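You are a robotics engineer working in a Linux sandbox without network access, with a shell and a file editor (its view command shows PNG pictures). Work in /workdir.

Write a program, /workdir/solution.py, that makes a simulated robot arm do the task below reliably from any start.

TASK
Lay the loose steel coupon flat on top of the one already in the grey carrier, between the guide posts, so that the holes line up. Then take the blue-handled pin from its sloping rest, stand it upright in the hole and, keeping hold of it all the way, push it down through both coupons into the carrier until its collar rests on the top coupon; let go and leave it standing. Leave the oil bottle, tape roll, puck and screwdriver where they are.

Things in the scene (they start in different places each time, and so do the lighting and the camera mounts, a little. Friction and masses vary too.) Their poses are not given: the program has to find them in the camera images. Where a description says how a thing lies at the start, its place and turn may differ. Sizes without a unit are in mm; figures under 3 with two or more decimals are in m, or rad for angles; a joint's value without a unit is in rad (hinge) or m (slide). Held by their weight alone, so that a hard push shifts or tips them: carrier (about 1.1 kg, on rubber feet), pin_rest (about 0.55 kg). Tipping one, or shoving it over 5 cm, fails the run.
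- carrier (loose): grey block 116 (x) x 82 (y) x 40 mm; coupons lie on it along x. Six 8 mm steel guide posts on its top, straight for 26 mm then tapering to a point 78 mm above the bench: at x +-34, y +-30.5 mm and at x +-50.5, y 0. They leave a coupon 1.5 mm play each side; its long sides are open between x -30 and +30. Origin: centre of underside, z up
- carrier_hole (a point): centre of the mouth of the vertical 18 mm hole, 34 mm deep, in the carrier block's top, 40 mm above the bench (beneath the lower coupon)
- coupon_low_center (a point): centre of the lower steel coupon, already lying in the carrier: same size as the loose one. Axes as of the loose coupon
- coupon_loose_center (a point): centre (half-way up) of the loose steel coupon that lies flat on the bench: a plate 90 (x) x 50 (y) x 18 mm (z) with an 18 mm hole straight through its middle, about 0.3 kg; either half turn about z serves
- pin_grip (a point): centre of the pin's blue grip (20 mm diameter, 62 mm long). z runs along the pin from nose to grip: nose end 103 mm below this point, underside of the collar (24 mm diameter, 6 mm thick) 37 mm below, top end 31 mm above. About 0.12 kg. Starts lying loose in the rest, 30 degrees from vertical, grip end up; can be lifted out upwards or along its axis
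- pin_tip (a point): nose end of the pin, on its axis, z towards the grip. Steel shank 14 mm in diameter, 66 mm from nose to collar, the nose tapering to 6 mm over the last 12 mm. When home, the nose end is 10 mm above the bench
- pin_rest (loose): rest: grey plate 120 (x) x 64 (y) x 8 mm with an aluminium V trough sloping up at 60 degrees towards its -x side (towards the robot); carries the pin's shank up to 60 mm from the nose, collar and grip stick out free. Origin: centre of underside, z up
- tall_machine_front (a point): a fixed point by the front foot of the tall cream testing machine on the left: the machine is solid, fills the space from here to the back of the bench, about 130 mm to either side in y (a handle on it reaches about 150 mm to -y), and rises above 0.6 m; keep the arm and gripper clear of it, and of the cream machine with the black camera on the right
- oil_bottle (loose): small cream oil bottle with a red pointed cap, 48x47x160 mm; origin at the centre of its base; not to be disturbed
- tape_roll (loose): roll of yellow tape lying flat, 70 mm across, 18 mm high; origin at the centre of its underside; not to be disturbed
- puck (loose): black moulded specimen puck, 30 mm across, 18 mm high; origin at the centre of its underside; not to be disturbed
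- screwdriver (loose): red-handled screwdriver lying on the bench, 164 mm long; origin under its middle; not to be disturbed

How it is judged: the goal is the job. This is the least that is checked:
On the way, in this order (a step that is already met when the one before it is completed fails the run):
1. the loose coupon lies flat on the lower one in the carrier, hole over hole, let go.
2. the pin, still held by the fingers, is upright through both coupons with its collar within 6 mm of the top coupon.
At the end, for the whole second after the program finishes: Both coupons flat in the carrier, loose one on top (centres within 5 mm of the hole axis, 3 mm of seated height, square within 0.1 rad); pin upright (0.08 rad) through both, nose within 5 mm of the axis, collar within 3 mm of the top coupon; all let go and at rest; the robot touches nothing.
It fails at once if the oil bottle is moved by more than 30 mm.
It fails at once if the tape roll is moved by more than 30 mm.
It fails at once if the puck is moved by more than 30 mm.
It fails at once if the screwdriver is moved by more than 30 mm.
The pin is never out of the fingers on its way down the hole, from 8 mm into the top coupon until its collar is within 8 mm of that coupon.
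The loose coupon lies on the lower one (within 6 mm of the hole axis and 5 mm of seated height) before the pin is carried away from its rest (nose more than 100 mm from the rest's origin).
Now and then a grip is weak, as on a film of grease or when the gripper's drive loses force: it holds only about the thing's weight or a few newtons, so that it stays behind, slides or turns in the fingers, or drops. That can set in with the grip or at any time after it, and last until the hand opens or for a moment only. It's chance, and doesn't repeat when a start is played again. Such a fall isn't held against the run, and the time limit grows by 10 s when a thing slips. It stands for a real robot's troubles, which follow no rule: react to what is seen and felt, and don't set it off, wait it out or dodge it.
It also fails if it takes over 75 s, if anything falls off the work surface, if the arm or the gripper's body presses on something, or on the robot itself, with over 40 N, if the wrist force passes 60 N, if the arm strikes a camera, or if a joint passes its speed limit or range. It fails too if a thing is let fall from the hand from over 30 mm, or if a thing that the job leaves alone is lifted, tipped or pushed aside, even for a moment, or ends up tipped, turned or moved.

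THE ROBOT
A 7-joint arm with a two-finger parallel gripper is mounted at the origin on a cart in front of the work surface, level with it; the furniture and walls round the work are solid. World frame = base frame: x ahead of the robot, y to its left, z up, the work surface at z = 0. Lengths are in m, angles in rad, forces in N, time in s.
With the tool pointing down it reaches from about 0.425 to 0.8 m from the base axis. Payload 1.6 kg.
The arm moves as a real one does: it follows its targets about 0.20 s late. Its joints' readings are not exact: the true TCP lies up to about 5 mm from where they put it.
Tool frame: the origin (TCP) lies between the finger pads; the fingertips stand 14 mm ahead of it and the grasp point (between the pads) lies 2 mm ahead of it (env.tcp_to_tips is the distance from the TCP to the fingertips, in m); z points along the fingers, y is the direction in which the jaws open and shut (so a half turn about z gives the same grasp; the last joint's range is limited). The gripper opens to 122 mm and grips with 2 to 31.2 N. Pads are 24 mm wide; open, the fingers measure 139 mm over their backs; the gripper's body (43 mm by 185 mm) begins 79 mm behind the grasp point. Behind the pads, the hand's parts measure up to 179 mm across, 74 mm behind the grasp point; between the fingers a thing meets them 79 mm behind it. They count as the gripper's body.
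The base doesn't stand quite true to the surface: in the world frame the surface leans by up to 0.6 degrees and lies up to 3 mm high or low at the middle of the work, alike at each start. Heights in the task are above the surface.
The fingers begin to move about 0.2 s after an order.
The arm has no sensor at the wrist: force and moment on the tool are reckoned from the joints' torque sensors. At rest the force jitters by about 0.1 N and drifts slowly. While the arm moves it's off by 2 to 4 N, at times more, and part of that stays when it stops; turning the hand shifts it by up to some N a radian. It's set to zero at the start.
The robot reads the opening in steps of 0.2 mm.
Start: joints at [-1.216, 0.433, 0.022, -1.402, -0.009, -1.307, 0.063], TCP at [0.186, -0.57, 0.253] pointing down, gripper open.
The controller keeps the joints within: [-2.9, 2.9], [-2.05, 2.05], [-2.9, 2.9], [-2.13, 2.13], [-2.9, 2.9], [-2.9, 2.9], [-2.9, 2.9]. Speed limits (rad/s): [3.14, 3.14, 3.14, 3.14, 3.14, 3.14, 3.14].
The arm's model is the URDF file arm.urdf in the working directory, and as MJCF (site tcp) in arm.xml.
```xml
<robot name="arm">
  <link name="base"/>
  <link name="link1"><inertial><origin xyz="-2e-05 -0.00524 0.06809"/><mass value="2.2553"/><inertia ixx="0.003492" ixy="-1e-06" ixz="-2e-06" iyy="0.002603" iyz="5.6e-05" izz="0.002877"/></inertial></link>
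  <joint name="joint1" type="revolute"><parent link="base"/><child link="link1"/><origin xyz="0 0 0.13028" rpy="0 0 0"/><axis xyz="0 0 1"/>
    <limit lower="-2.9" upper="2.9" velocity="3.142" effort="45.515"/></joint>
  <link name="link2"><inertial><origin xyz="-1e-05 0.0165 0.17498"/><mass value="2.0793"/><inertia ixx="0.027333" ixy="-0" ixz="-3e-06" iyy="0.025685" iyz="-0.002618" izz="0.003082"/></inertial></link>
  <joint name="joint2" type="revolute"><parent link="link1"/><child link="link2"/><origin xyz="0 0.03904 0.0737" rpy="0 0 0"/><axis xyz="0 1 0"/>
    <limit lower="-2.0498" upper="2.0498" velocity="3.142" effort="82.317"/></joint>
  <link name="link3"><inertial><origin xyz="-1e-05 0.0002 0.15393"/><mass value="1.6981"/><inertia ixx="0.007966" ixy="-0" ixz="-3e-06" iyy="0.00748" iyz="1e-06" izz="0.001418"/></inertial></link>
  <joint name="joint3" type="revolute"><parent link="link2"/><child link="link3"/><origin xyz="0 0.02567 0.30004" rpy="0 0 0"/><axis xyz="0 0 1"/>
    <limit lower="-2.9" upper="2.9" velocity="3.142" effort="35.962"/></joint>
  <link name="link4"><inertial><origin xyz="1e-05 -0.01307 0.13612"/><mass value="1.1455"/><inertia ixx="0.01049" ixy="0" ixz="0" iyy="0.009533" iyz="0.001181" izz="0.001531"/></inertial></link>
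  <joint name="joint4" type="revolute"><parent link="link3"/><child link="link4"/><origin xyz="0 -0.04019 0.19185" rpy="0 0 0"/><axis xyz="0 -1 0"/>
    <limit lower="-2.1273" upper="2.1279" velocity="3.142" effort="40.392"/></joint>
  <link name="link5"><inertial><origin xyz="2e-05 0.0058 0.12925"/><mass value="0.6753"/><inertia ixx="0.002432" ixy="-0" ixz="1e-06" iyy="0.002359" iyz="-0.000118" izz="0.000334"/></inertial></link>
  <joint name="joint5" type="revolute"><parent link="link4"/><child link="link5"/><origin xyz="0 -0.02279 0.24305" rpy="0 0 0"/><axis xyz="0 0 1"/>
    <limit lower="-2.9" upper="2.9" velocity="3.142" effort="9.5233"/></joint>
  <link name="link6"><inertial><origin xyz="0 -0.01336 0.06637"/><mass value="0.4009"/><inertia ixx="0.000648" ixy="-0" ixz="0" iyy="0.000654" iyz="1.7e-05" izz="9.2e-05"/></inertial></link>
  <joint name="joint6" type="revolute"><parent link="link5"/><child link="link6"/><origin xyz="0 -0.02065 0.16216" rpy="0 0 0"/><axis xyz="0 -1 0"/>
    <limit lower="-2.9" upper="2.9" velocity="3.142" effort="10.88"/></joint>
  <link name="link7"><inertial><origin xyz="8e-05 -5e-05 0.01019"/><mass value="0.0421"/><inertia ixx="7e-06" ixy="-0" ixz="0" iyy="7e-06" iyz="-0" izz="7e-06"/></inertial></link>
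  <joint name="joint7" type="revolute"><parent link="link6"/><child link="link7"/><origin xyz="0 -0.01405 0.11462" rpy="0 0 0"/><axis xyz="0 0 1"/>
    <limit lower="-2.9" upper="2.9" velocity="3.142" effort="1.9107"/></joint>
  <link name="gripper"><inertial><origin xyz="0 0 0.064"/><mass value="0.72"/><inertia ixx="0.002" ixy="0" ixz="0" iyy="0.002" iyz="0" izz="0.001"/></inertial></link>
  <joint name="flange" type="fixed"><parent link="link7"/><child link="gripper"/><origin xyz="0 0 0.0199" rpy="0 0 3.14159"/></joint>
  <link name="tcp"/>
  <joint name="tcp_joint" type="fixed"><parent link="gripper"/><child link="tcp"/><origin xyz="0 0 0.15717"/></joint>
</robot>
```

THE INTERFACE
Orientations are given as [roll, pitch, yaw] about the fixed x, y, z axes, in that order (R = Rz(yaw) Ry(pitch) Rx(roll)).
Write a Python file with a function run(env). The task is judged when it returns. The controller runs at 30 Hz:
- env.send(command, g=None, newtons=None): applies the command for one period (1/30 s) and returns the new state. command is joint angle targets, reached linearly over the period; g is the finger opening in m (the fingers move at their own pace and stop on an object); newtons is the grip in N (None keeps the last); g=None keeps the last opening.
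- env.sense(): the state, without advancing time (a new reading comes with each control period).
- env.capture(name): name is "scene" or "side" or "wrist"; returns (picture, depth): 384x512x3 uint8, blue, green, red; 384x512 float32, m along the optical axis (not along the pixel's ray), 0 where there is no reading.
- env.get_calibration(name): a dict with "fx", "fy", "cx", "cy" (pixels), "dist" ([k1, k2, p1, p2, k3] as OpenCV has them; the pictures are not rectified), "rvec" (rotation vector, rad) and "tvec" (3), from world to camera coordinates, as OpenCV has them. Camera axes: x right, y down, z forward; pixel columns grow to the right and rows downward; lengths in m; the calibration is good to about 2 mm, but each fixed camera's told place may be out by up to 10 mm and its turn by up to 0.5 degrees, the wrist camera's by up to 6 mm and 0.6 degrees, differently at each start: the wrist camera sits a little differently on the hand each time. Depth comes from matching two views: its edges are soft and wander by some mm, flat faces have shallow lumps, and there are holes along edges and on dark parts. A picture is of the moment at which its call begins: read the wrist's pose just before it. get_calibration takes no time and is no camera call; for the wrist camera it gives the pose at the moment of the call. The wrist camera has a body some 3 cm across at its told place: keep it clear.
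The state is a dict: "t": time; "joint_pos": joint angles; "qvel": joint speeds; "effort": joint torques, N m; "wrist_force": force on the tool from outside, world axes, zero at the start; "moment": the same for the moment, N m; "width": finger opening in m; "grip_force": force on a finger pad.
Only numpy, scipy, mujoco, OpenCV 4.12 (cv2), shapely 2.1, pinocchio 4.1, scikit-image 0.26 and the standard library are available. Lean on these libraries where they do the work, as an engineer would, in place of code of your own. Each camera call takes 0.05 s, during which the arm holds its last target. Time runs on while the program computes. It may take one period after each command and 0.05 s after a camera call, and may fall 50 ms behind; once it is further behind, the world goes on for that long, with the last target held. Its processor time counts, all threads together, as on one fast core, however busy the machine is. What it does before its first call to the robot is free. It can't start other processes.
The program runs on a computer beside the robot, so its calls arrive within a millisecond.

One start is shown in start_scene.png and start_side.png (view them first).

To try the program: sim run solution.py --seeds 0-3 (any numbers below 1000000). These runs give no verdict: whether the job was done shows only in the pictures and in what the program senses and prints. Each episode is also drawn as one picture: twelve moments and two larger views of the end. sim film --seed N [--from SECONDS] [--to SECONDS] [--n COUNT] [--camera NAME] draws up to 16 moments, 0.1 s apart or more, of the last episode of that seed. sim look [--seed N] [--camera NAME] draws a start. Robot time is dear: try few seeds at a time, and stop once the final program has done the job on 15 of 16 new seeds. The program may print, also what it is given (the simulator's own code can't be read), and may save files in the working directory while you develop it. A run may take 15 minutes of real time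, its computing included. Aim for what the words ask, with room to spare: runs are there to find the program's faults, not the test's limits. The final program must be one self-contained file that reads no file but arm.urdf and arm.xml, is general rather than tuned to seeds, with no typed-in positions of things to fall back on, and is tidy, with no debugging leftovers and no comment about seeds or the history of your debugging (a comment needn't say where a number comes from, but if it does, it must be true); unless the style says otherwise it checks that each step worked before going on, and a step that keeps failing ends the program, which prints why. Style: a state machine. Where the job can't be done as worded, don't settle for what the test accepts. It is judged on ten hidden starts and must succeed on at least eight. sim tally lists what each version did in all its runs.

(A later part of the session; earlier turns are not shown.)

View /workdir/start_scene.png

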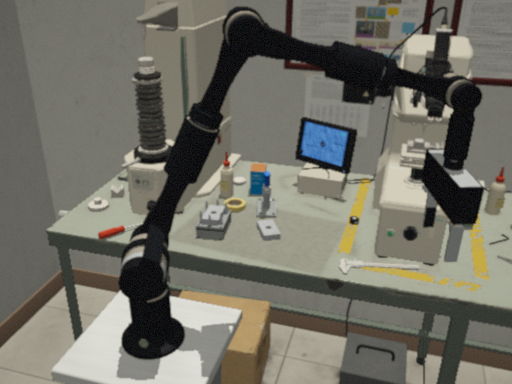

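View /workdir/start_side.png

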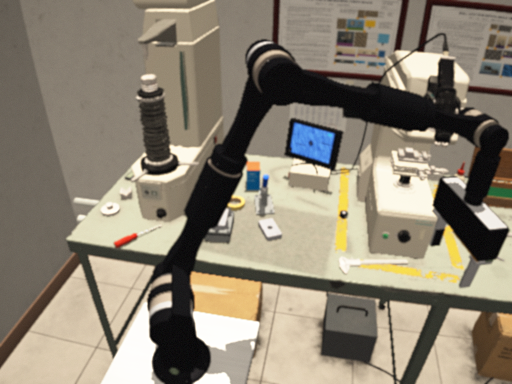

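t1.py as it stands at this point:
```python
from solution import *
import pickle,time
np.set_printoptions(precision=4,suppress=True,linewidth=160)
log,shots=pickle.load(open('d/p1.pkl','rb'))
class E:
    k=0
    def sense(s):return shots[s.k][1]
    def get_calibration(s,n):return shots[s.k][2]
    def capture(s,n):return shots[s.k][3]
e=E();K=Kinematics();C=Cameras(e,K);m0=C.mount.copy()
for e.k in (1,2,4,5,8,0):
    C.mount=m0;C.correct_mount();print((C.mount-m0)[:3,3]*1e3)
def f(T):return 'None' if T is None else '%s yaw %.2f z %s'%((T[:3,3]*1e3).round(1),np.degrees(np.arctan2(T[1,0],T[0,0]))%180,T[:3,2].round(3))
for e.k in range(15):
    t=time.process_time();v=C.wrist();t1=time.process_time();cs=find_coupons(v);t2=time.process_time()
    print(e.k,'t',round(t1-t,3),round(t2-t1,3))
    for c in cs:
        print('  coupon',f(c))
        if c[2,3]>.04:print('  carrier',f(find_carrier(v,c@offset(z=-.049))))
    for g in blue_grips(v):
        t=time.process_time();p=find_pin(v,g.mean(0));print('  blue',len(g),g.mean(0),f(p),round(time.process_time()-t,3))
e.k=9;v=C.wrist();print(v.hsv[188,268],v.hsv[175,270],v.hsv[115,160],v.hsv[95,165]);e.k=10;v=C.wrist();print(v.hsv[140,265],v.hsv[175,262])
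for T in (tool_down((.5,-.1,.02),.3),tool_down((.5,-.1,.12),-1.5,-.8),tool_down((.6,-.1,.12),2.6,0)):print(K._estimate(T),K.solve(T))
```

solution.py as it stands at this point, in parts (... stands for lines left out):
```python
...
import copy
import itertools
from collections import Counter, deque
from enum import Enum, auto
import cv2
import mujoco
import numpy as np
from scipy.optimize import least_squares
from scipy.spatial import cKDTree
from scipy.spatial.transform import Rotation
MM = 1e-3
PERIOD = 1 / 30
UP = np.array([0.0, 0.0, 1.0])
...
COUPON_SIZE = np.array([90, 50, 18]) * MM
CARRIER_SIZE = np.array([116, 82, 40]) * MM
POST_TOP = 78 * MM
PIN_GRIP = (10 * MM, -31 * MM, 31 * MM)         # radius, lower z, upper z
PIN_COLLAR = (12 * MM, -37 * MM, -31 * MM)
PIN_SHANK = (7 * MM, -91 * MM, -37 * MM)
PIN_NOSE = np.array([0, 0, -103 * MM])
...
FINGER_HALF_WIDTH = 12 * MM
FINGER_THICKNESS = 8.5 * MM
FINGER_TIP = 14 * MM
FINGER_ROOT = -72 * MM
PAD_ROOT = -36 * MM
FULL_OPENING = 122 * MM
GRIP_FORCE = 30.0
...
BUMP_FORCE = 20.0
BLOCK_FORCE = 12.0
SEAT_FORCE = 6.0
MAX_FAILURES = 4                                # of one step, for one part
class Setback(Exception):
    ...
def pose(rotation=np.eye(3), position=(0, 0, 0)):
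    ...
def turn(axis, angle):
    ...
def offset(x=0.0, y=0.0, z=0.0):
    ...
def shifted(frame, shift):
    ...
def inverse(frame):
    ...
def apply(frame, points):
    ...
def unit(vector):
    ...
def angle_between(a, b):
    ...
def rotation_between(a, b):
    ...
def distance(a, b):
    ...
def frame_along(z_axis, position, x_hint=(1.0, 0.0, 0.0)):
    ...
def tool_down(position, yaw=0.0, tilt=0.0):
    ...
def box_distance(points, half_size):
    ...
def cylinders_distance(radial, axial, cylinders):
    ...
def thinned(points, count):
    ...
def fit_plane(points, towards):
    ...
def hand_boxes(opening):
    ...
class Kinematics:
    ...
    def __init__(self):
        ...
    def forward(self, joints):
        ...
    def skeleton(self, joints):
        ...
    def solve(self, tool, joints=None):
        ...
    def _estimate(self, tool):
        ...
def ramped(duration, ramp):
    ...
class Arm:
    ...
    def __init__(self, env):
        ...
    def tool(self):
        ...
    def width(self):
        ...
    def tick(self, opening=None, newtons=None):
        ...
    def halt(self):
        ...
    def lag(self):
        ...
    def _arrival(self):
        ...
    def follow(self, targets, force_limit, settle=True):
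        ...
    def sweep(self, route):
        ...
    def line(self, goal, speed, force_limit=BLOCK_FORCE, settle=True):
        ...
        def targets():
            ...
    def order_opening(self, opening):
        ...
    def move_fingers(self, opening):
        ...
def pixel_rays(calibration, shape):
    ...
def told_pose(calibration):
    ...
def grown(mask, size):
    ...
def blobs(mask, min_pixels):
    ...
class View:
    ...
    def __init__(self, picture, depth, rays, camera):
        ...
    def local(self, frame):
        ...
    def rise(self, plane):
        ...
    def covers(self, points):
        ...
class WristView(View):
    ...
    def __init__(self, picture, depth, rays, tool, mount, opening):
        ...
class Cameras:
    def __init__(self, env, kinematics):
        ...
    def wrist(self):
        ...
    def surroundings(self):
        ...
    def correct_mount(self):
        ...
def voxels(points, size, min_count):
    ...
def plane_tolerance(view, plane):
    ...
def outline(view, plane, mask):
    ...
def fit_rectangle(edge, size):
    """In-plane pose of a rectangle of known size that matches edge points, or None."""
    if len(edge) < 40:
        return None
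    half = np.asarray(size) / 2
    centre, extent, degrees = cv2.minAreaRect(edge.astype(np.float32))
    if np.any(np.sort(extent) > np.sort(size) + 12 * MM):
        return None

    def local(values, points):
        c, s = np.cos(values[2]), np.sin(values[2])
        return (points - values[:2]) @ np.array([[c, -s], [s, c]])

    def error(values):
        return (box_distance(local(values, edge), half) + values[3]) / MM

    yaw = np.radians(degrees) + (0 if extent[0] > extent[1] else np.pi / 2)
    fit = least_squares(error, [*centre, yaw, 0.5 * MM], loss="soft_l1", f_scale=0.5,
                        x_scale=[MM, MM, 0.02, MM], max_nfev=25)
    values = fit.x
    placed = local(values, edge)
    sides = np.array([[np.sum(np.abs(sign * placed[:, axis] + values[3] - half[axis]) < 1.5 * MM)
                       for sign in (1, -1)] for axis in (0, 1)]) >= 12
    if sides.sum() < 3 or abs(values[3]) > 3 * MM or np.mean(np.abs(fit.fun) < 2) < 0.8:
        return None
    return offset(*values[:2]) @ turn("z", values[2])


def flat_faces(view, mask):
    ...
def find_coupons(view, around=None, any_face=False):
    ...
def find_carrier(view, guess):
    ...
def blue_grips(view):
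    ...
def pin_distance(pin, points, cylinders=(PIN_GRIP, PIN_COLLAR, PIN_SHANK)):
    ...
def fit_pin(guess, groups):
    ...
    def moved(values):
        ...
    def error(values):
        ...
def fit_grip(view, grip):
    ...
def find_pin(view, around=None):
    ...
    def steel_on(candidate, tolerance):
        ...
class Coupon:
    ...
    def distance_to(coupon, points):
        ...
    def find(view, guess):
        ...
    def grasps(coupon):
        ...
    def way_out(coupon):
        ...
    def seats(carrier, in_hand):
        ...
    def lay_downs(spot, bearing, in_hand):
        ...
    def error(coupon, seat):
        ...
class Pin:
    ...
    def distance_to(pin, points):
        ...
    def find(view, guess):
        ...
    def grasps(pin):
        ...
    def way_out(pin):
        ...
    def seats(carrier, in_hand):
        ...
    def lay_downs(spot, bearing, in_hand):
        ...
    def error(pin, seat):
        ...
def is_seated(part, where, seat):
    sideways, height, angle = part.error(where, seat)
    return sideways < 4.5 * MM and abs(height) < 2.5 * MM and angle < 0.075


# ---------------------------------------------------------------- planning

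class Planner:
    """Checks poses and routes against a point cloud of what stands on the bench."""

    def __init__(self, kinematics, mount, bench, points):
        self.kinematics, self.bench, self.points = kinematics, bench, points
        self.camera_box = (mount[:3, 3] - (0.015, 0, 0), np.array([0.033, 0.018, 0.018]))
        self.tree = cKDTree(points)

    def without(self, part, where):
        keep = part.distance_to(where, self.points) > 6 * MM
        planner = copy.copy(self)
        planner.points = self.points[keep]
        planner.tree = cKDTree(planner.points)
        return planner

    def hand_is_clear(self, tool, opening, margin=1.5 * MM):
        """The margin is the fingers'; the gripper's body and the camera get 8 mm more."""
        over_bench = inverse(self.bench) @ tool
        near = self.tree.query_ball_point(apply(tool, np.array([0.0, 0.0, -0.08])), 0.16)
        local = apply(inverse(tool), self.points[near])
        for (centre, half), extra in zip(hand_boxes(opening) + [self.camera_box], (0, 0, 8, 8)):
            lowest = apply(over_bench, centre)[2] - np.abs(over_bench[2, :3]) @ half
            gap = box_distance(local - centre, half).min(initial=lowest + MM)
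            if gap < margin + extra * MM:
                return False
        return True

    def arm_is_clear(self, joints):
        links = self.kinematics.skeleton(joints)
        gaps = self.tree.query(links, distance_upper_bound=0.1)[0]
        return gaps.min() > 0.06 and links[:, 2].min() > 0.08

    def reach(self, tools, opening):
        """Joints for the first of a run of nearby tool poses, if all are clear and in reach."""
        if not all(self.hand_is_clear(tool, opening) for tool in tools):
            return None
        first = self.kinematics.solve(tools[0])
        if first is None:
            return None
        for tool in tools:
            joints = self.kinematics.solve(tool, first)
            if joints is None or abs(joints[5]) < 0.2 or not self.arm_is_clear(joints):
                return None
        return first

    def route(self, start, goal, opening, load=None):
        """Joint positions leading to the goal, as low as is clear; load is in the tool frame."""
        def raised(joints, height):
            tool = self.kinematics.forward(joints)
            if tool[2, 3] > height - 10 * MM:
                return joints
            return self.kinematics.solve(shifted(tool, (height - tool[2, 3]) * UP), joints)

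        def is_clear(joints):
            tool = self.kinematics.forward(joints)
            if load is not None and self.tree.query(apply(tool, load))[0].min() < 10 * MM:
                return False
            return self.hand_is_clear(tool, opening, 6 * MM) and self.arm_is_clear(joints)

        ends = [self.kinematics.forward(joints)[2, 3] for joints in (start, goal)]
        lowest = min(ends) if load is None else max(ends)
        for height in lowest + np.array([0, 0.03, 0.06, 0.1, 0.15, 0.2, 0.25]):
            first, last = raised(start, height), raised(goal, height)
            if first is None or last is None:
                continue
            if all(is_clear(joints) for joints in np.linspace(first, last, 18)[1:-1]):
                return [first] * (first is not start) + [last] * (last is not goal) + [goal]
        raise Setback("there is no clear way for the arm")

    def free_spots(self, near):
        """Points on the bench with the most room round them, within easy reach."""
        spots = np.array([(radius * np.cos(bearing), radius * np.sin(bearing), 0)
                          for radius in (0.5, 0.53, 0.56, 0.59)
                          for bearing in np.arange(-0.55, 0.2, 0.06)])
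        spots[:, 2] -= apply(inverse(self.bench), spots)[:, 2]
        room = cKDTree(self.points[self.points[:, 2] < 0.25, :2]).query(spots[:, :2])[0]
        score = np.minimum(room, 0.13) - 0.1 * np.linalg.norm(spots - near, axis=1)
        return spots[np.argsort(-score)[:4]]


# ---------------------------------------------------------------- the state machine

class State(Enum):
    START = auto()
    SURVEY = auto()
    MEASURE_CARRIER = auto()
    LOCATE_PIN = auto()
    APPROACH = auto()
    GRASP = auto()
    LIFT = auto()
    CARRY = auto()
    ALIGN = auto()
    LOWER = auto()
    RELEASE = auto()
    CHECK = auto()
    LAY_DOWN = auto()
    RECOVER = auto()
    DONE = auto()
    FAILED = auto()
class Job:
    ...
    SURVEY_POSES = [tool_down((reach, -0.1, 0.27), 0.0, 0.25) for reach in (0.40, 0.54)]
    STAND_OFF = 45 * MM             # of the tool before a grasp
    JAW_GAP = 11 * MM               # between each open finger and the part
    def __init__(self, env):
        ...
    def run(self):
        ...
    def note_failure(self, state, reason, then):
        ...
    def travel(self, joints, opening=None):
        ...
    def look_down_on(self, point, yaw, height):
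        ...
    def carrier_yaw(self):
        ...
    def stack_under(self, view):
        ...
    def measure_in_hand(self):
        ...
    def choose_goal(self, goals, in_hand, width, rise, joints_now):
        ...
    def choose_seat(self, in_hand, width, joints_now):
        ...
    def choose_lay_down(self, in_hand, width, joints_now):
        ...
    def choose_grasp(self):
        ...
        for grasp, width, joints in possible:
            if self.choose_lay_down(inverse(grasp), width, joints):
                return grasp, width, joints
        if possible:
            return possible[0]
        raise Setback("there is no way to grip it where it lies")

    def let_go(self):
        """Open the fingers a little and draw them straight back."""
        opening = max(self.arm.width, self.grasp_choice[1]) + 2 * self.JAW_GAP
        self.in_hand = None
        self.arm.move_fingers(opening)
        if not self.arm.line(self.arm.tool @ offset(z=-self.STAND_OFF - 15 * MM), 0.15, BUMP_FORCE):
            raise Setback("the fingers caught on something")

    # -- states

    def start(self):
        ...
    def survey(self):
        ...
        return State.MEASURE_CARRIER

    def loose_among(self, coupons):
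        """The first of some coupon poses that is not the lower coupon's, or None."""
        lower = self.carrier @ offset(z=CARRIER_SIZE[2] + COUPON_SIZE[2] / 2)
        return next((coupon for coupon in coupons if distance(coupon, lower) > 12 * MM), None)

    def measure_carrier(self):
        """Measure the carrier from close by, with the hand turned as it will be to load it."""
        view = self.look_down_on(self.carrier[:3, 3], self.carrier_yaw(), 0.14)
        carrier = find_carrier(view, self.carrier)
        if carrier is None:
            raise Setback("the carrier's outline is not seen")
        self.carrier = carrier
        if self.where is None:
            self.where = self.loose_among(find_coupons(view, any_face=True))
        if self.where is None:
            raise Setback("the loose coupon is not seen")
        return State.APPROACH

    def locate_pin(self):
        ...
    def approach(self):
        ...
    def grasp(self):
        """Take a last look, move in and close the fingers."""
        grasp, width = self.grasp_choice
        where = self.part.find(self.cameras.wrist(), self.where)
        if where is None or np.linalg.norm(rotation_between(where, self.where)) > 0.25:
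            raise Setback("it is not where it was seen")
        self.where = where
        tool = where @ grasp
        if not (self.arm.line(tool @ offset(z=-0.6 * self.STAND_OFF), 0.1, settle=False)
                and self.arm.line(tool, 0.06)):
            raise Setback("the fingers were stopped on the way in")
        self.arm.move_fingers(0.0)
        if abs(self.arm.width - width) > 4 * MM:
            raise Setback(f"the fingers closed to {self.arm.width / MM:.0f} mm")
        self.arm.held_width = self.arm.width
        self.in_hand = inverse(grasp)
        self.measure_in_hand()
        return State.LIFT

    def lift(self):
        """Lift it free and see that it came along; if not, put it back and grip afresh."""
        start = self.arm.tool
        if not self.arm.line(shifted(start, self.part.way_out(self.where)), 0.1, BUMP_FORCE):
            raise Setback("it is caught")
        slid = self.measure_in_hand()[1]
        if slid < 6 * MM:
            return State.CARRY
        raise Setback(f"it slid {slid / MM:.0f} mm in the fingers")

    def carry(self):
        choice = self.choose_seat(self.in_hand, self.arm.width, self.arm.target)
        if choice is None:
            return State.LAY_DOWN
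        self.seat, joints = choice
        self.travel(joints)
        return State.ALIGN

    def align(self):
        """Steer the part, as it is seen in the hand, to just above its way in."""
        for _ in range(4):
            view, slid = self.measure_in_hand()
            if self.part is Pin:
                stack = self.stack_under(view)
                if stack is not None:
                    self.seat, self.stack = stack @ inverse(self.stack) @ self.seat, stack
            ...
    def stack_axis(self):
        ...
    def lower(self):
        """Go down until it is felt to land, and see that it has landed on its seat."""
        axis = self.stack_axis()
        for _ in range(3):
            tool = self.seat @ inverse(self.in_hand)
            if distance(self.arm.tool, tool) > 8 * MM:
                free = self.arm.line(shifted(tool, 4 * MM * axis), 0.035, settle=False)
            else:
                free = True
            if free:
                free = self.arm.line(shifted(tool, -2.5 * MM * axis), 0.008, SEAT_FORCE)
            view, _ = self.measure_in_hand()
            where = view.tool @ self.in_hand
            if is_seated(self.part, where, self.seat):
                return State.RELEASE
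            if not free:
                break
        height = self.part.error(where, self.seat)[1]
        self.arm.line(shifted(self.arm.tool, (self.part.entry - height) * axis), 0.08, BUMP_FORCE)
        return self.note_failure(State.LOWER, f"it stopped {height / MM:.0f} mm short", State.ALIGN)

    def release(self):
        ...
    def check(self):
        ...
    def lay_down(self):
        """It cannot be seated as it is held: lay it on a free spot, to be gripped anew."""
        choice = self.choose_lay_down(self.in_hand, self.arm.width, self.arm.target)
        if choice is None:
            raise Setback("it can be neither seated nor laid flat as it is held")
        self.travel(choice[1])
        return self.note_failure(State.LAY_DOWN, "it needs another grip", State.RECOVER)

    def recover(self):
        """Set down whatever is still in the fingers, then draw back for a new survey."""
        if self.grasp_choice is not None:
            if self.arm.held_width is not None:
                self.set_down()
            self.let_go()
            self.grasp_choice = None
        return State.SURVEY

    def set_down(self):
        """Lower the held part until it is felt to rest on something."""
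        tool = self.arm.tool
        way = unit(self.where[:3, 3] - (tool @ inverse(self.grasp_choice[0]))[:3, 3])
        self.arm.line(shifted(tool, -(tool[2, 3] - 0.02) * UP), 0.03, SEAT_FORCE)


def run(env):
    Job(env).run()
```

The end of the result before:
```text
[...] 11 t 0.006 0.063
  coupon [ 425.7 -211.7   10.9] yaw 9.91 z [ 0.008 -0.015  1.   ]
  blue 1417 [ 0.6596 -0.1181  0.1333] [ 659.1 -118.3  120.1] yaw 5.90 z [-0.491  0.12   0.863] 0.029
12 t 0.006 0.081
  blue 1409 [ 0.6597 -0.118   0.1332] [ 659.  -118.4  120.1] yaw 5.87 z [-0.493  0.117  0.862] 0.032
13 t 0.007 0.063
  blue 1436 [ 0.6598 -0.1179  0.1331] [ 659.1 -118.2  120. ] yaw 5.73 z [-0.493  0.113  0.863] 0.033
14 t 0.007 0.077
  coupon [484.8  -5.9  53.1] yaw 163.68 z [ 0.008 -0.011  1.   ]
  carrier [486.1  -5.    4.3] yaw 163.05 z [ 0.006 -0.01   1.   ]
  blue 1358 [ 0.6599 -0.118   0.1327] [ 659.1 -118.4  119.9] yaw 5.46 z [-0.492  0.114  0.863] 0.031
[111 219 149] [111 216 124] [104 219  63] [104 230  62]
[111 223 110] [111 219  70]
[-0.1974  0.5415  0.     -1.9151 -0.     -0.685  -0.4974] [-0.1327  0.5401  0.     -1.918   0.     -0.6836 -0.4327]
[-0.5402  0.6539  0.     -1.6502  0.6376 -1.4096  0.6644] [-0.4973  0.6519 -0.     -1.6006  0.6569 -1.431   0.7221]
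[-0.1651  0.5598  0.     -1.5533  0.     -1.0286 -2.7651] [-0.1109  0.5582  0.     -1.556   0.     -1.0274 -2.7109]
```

```bash
cd /workdir; python - <<'E'
s=open('solution.py').read()
def rep(a,b):
    global s
    assert s.count(a)==1,(s.count(a),a)
    s=s.replace(a,b)
rep('''    yaw = np.radians(degrees) + (0 if extent[0] > extent[1] else np.pi / 2)
    fit = least_squares(error, [*centre, yaw, 0.5 * MM], loss="soft_l1", f_scale=0.5,
                        x_scale=[MM, MM, 0.02, MM], max_nfev=25)
''','''    fit = min((least_squares(error, [*centre, np.radians(yaw), 0.5 * MM], loss="soft_l1",
                             f_scale=0.5, x_scale=[MM, MM, 0.02, MM], max_nfev=20)
               for yaw, across in ((degrees, extent[1]), (degrees + 90, extent[0]))
               if across <= min(size) + 12 * MM), key=lambda fit: fit.cost)
''')
a=s.index("    def lift(self):");b=s.index("    def carry(self):")
s=s[:a]+'''    def lift(self):
        """Lift it free and see that it came along."""
        lifted = shifted(self.arm.tool, self.part.way_out(self.where))
        if not self.arm.line(lifted, 0.1, BUMP_FORCE):
            return self.note_failure(State.LIFT, "it is caught", State.PUT_BACK)
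        slid = self.measure_in_hand()[1]
        if slid > 5 * MM:
            return self.note_failure(State.LIFT, f"it slid {slid / MM:.0f} mm", State.PUT_BACK)
        return State.CARRY

    def put_back(self):
        """Return it the way it came, to be gripped afresh."""
        way = unit(self.part.way_out(self.where))
        out = ((self.arm.tool @ self.in_hand)[:3, 3] - self.where[:3, 3]) @ way
        tool = self.where @ inverse(self.in_hand)
        if self.arm.line(shifted(tool, max(out, 0) * way), 0.08, settle=False):
            self.land(tool, way)
        self.let_go()
        return State.APPROACH

'''+s[b:]
rep('''            tool = self.seat @ inverse(self.in_hand)
            if distance(self.arm.tool, tool) > 8 * MM:
                free = self.arm.line(shifted(tool, 4 * MM * axis), 0.035, settle=False)
            else:
                free = True
            if free:
                free = self.arm.line(shifted(tool, -2.5 * MM * axis), 0.008, SEAT_FORCE)
''','''            touched = self.land(self.seat @ inverse(self.in_hand), axis)
''')
rep("            if not free:\n","            if touched:\n")
rep('''    def let_go(self):
        """Open the fingers a little and draw them straight back."""
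        opening = max(self.arm.width, self.grasp_choice[1]) + 2 * self.JAW_GAP
        self.in_hand = None
''','''    def land(self, tool, axis):
        """Come down an axis to a tool pose and creep a little past it; True if it touched."""
        if (self.arm.tool[:3, 3] - tool[:3, 3]) @ axis > 5 * MM:
            if not self.arm.line(shifted(tool, 3 * MM * axis), 0.035, settle=False):
                return True
        return not self.arm.line(shifted(tool, -2 * MM * axis), 0.008, SEAT_FORCE)

    def let_go(self):
        """Open the fingers a little and draw them straight back."""
        opening = max(self.arm.width, self.grasp_choice[1]) + 2 * self.JAW_GAP
        self.in_hand = self.grasp_choice = None
''')
rep('''        self.travel(choice[1])
        return self.note_failure(State.LAY_DOWN, "it needs another grip", State.RECOVER)
''','''        self.where, joints = choice
        self.travel(joints)
        self.measure_in_hand()
        return self.note_failure(State.LAY_DOWN, "it needs another grip", State.PUT_BACK)
''')
a=s.index("    def recover(self):");b=s.index("def run(env)")
s=s[:a]+'''    def recover(self):
        """Set down whatever is still in the fingers, and draw back for a new survey."""
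        if self.arm.held_width is not None:
            tool = self.arm.tool
            lowest = apply(inverse(self.planner.bench) @ tool, np.vstack(
                [apply(self.in_hand, self.part.shape), (FINGER_TIP + 3 * MM) * UP]))[:, 2].min()
            self.land(shifted(tool, -lowest * UP), UP)
        if self.grasp_choice is not None:
            self.let_go()
        return State.SURVEY


'''+s[b:]
rep("    CARRY = auto()\n","    PUT_BACK = auto()\n    CARRY = auto()\n")
rep('''        self.in_hand = inverse(grasp)
        self.measure_in_hand()
''','''        self.in_hand = inverse(grasp)
        self.measure_in_hand()
''')
rep("        self.where = where\n        tool = where @ grasp","        self.where = where\n        tool = where @ grasp")
open('solution.py','w').write(s)
E
python t1.py | grep carrier
cat > hooks.py <<'E'

# ======== dev hooks
import pickle,time,os
np.set_printoptions(precision=2,suppress=True,linewidth=170)
def _f(T):return 'None' if T is None else '%s x%s z%s'%((T[:3,3]*1e3).round(1),T[:3,0].round(2),np.array2string(T[:3,2],precision=3))
class Env:
    def __init__(s,env):s.e=env;s.log=[];s.shots=[];s.job=None;s.st='';s.t0=0;s.g=None;s.cal={};s.fault=None
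    def sense(s):return s.e.sense()
    def get_calibration(s,n):s.cal[n]=s.e.get_calibration(n);return s.cal[n]
    def capture(s,n):
        st=s.e.sense();r=s.e.capture(n);s.shots.append((n,st,s.e.get_calibration(n),r,s.st,s.job.cameras.mount));return r
    def send(s,q,g=None,newtons=None):
        if s.fault:g,newtons=s.fault(s,g,newtons)
        r=s.e.send(q,g,newtons);s.log.append((q,r,s.st));return r
FAULTS=[]
def run(env):
    e=Env(env);j=Job(e);e.job=j
    k=len([f for f in os.listdir('d') if f.startswith('r')])
    if FAULTS:e.fault=FAULTS[(k-K0)%len(FAULTS)]
    print('REC',k)
    def wrap(name):
        f=getattr(j,name)
        def g():
            e.st=j.part.name+':'+name;e.t0=env.sense()['t'];i=len(e.log)
            try:return f()
            finally:
                F=np.array([l[1]['wrist_force'] for l in e.log[max(i-1,0):]]);dF=np.linalg.norm(F-F[0],axis=1).max() if len(F) else 0
                x=''
                if name=='start':x='mount %s'%(j.cameras.mount[:3,3]*1e3)
                if name=='survey':x='car %s pin %s'%(_f(j.carrier),j.pin_seen_at)
                if name=='measure_carrier':x=_f(j.carrier)
                if name=='approach':x=_f(j.where)+' G '+_f(j.grasp_choice and j.grasp_choice[0])
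                if name in('grasp','lift','align','lower'):x='hand '+_f(j.in_hand)+' w%.1f g%.0f'%(j.arm.width*1e3,j.arm.state['grip_force'])
                if VERB or name in('survey','approach','lower'):print('%5.1f %-16s dF%4.1f %s'%(env.sense()['t'],name,dF,x))
        setattr(j,name,g)
    for s in State:
        if hasattr(j,s.name.lower()):wrap(s.name.lower())
    global is_seated
    old=is_seated
    def is_seated(part,w,s):
        print('      seated?',e.st,np.array(part.error(w,s))*[1e3,1e3,57.3]);return old(part,w,s)
    try:j.run()
    finally:
        is_seated=old
        pickle.dump((e.log,e.shots),open('d/r%03d.pkl'%k,'wb'))
E
cat > go.sh <<'E'
#!/bin/bash
# go.sh seeds verbosity [faultfile]
cat solution.py hooks.py > dev.py; echo "VERB=$2; K0=$(ls d | grep -c '^r')" >> dev.py
[ -n "$3" ] && cat $3 >> dev.py
sim run dev.py --seeds $1
E
chmod +x go.sh; ./go.sh 0-0 1
```

```text
  carrier [484.2  -4.3   3.4] yaw 163.01 z [ 0.007 -0.01   1.   ]
  carrier [484.2  -4.4   3.3] yaw 163.15 z [ 0.007 -0.01   1.   ]
  carrier [484.1  -4.7   3.4] yaw 163.11 z [ 0.007 -0.011  1.   ]
  carrier None
  carrier None
  carrier None
  carrier None
  carrier [486.1  -5.    4.3] yaw 163.05 z [ 0.006 -0.01   1.   ]
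seed 0: ran (22.65 s, 0.73 s of it while the program computed)
  peaks (forces smoothed over 0.04 s; joint_speed as a share of its limit): {'wrist_N': 2.41, 'joint_speed': 0.42}
  printed:
    REC 0
      3.0 start            dF 9.4 mount [  69.7   -10.93 -135.57]
      5.6 survey           dF 3.7 car [483.1  -3.6   2.7] x[-0.96  0.28  0.01] z[ 0.007 -0.012  1.   ] pin [ 0.66 -0.12  0.12]
      7.2 measure_carrier  dF 4.1 [483.1  -3.6   2.7] x[-0.96  0.28  0.01] z[ 0.007 -0.012  1.   ]
    7.1 s, MEASURE_CARRIER (coupon): the carrier's outline is not seen
      7.2 recover          dF 0.0 
     10.3 survey           dF 5.3 car [483.   -3.5   2.7] x[-0.96  0.29  0.01] z[ 0.008 -0.012  1.   ] pin [ 0.66 -0.12  0.12]
     11.9 measure_carrier  dF 3.7 [483.   -3.5   2.7] x[-0.96  0.29  0.01] z[ 0.008 -0.012  1.   ]
    11.8 s, MEASURE_CARRIER (coupon): the carrier's outline is not seen
     11.9 recover          dF 0.0 
     15.0 survey           dF 6.0 car [483.   -3.6   2.7] x[-0.96  0.28  0.01] z[ 0.007 -0.013  1.   ] pin [ 0.66 -0.12  0.12]
     16.6 measure_carrier  dF 4.2 [483.   -3.6   2.7] x[-0.96  0.28  0.01] z[ 0.007 -0.013  1.   ]
    16.5 s, MEASURE_CARRIER (coupon): the carrier's outline is not seen
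     16.6 recover          dF 0.0 
     19.7 survey           dF 7.1 car [483.   -3.4   2.7] x[-0.96  0.28  0.01] z[ 0.005 -0.009  1.   ] pin [ 0.66 -0.12  0.12]
     21.3 measure_carrier  dF 4.4 [483.   -3.4   2.7] x[-0.96  0.28  0.01] z[ 0.005 -0.009  1.   ]
    21.2 s, MEASURE_CARRIER (coupon): the carrier's outline is not seen
    Giving up at step MEASURE_CARRIER: the carrier's outline is not seen
seed 0 drawn, picture: /workdir/pics/film_3_0.png
1 run
```

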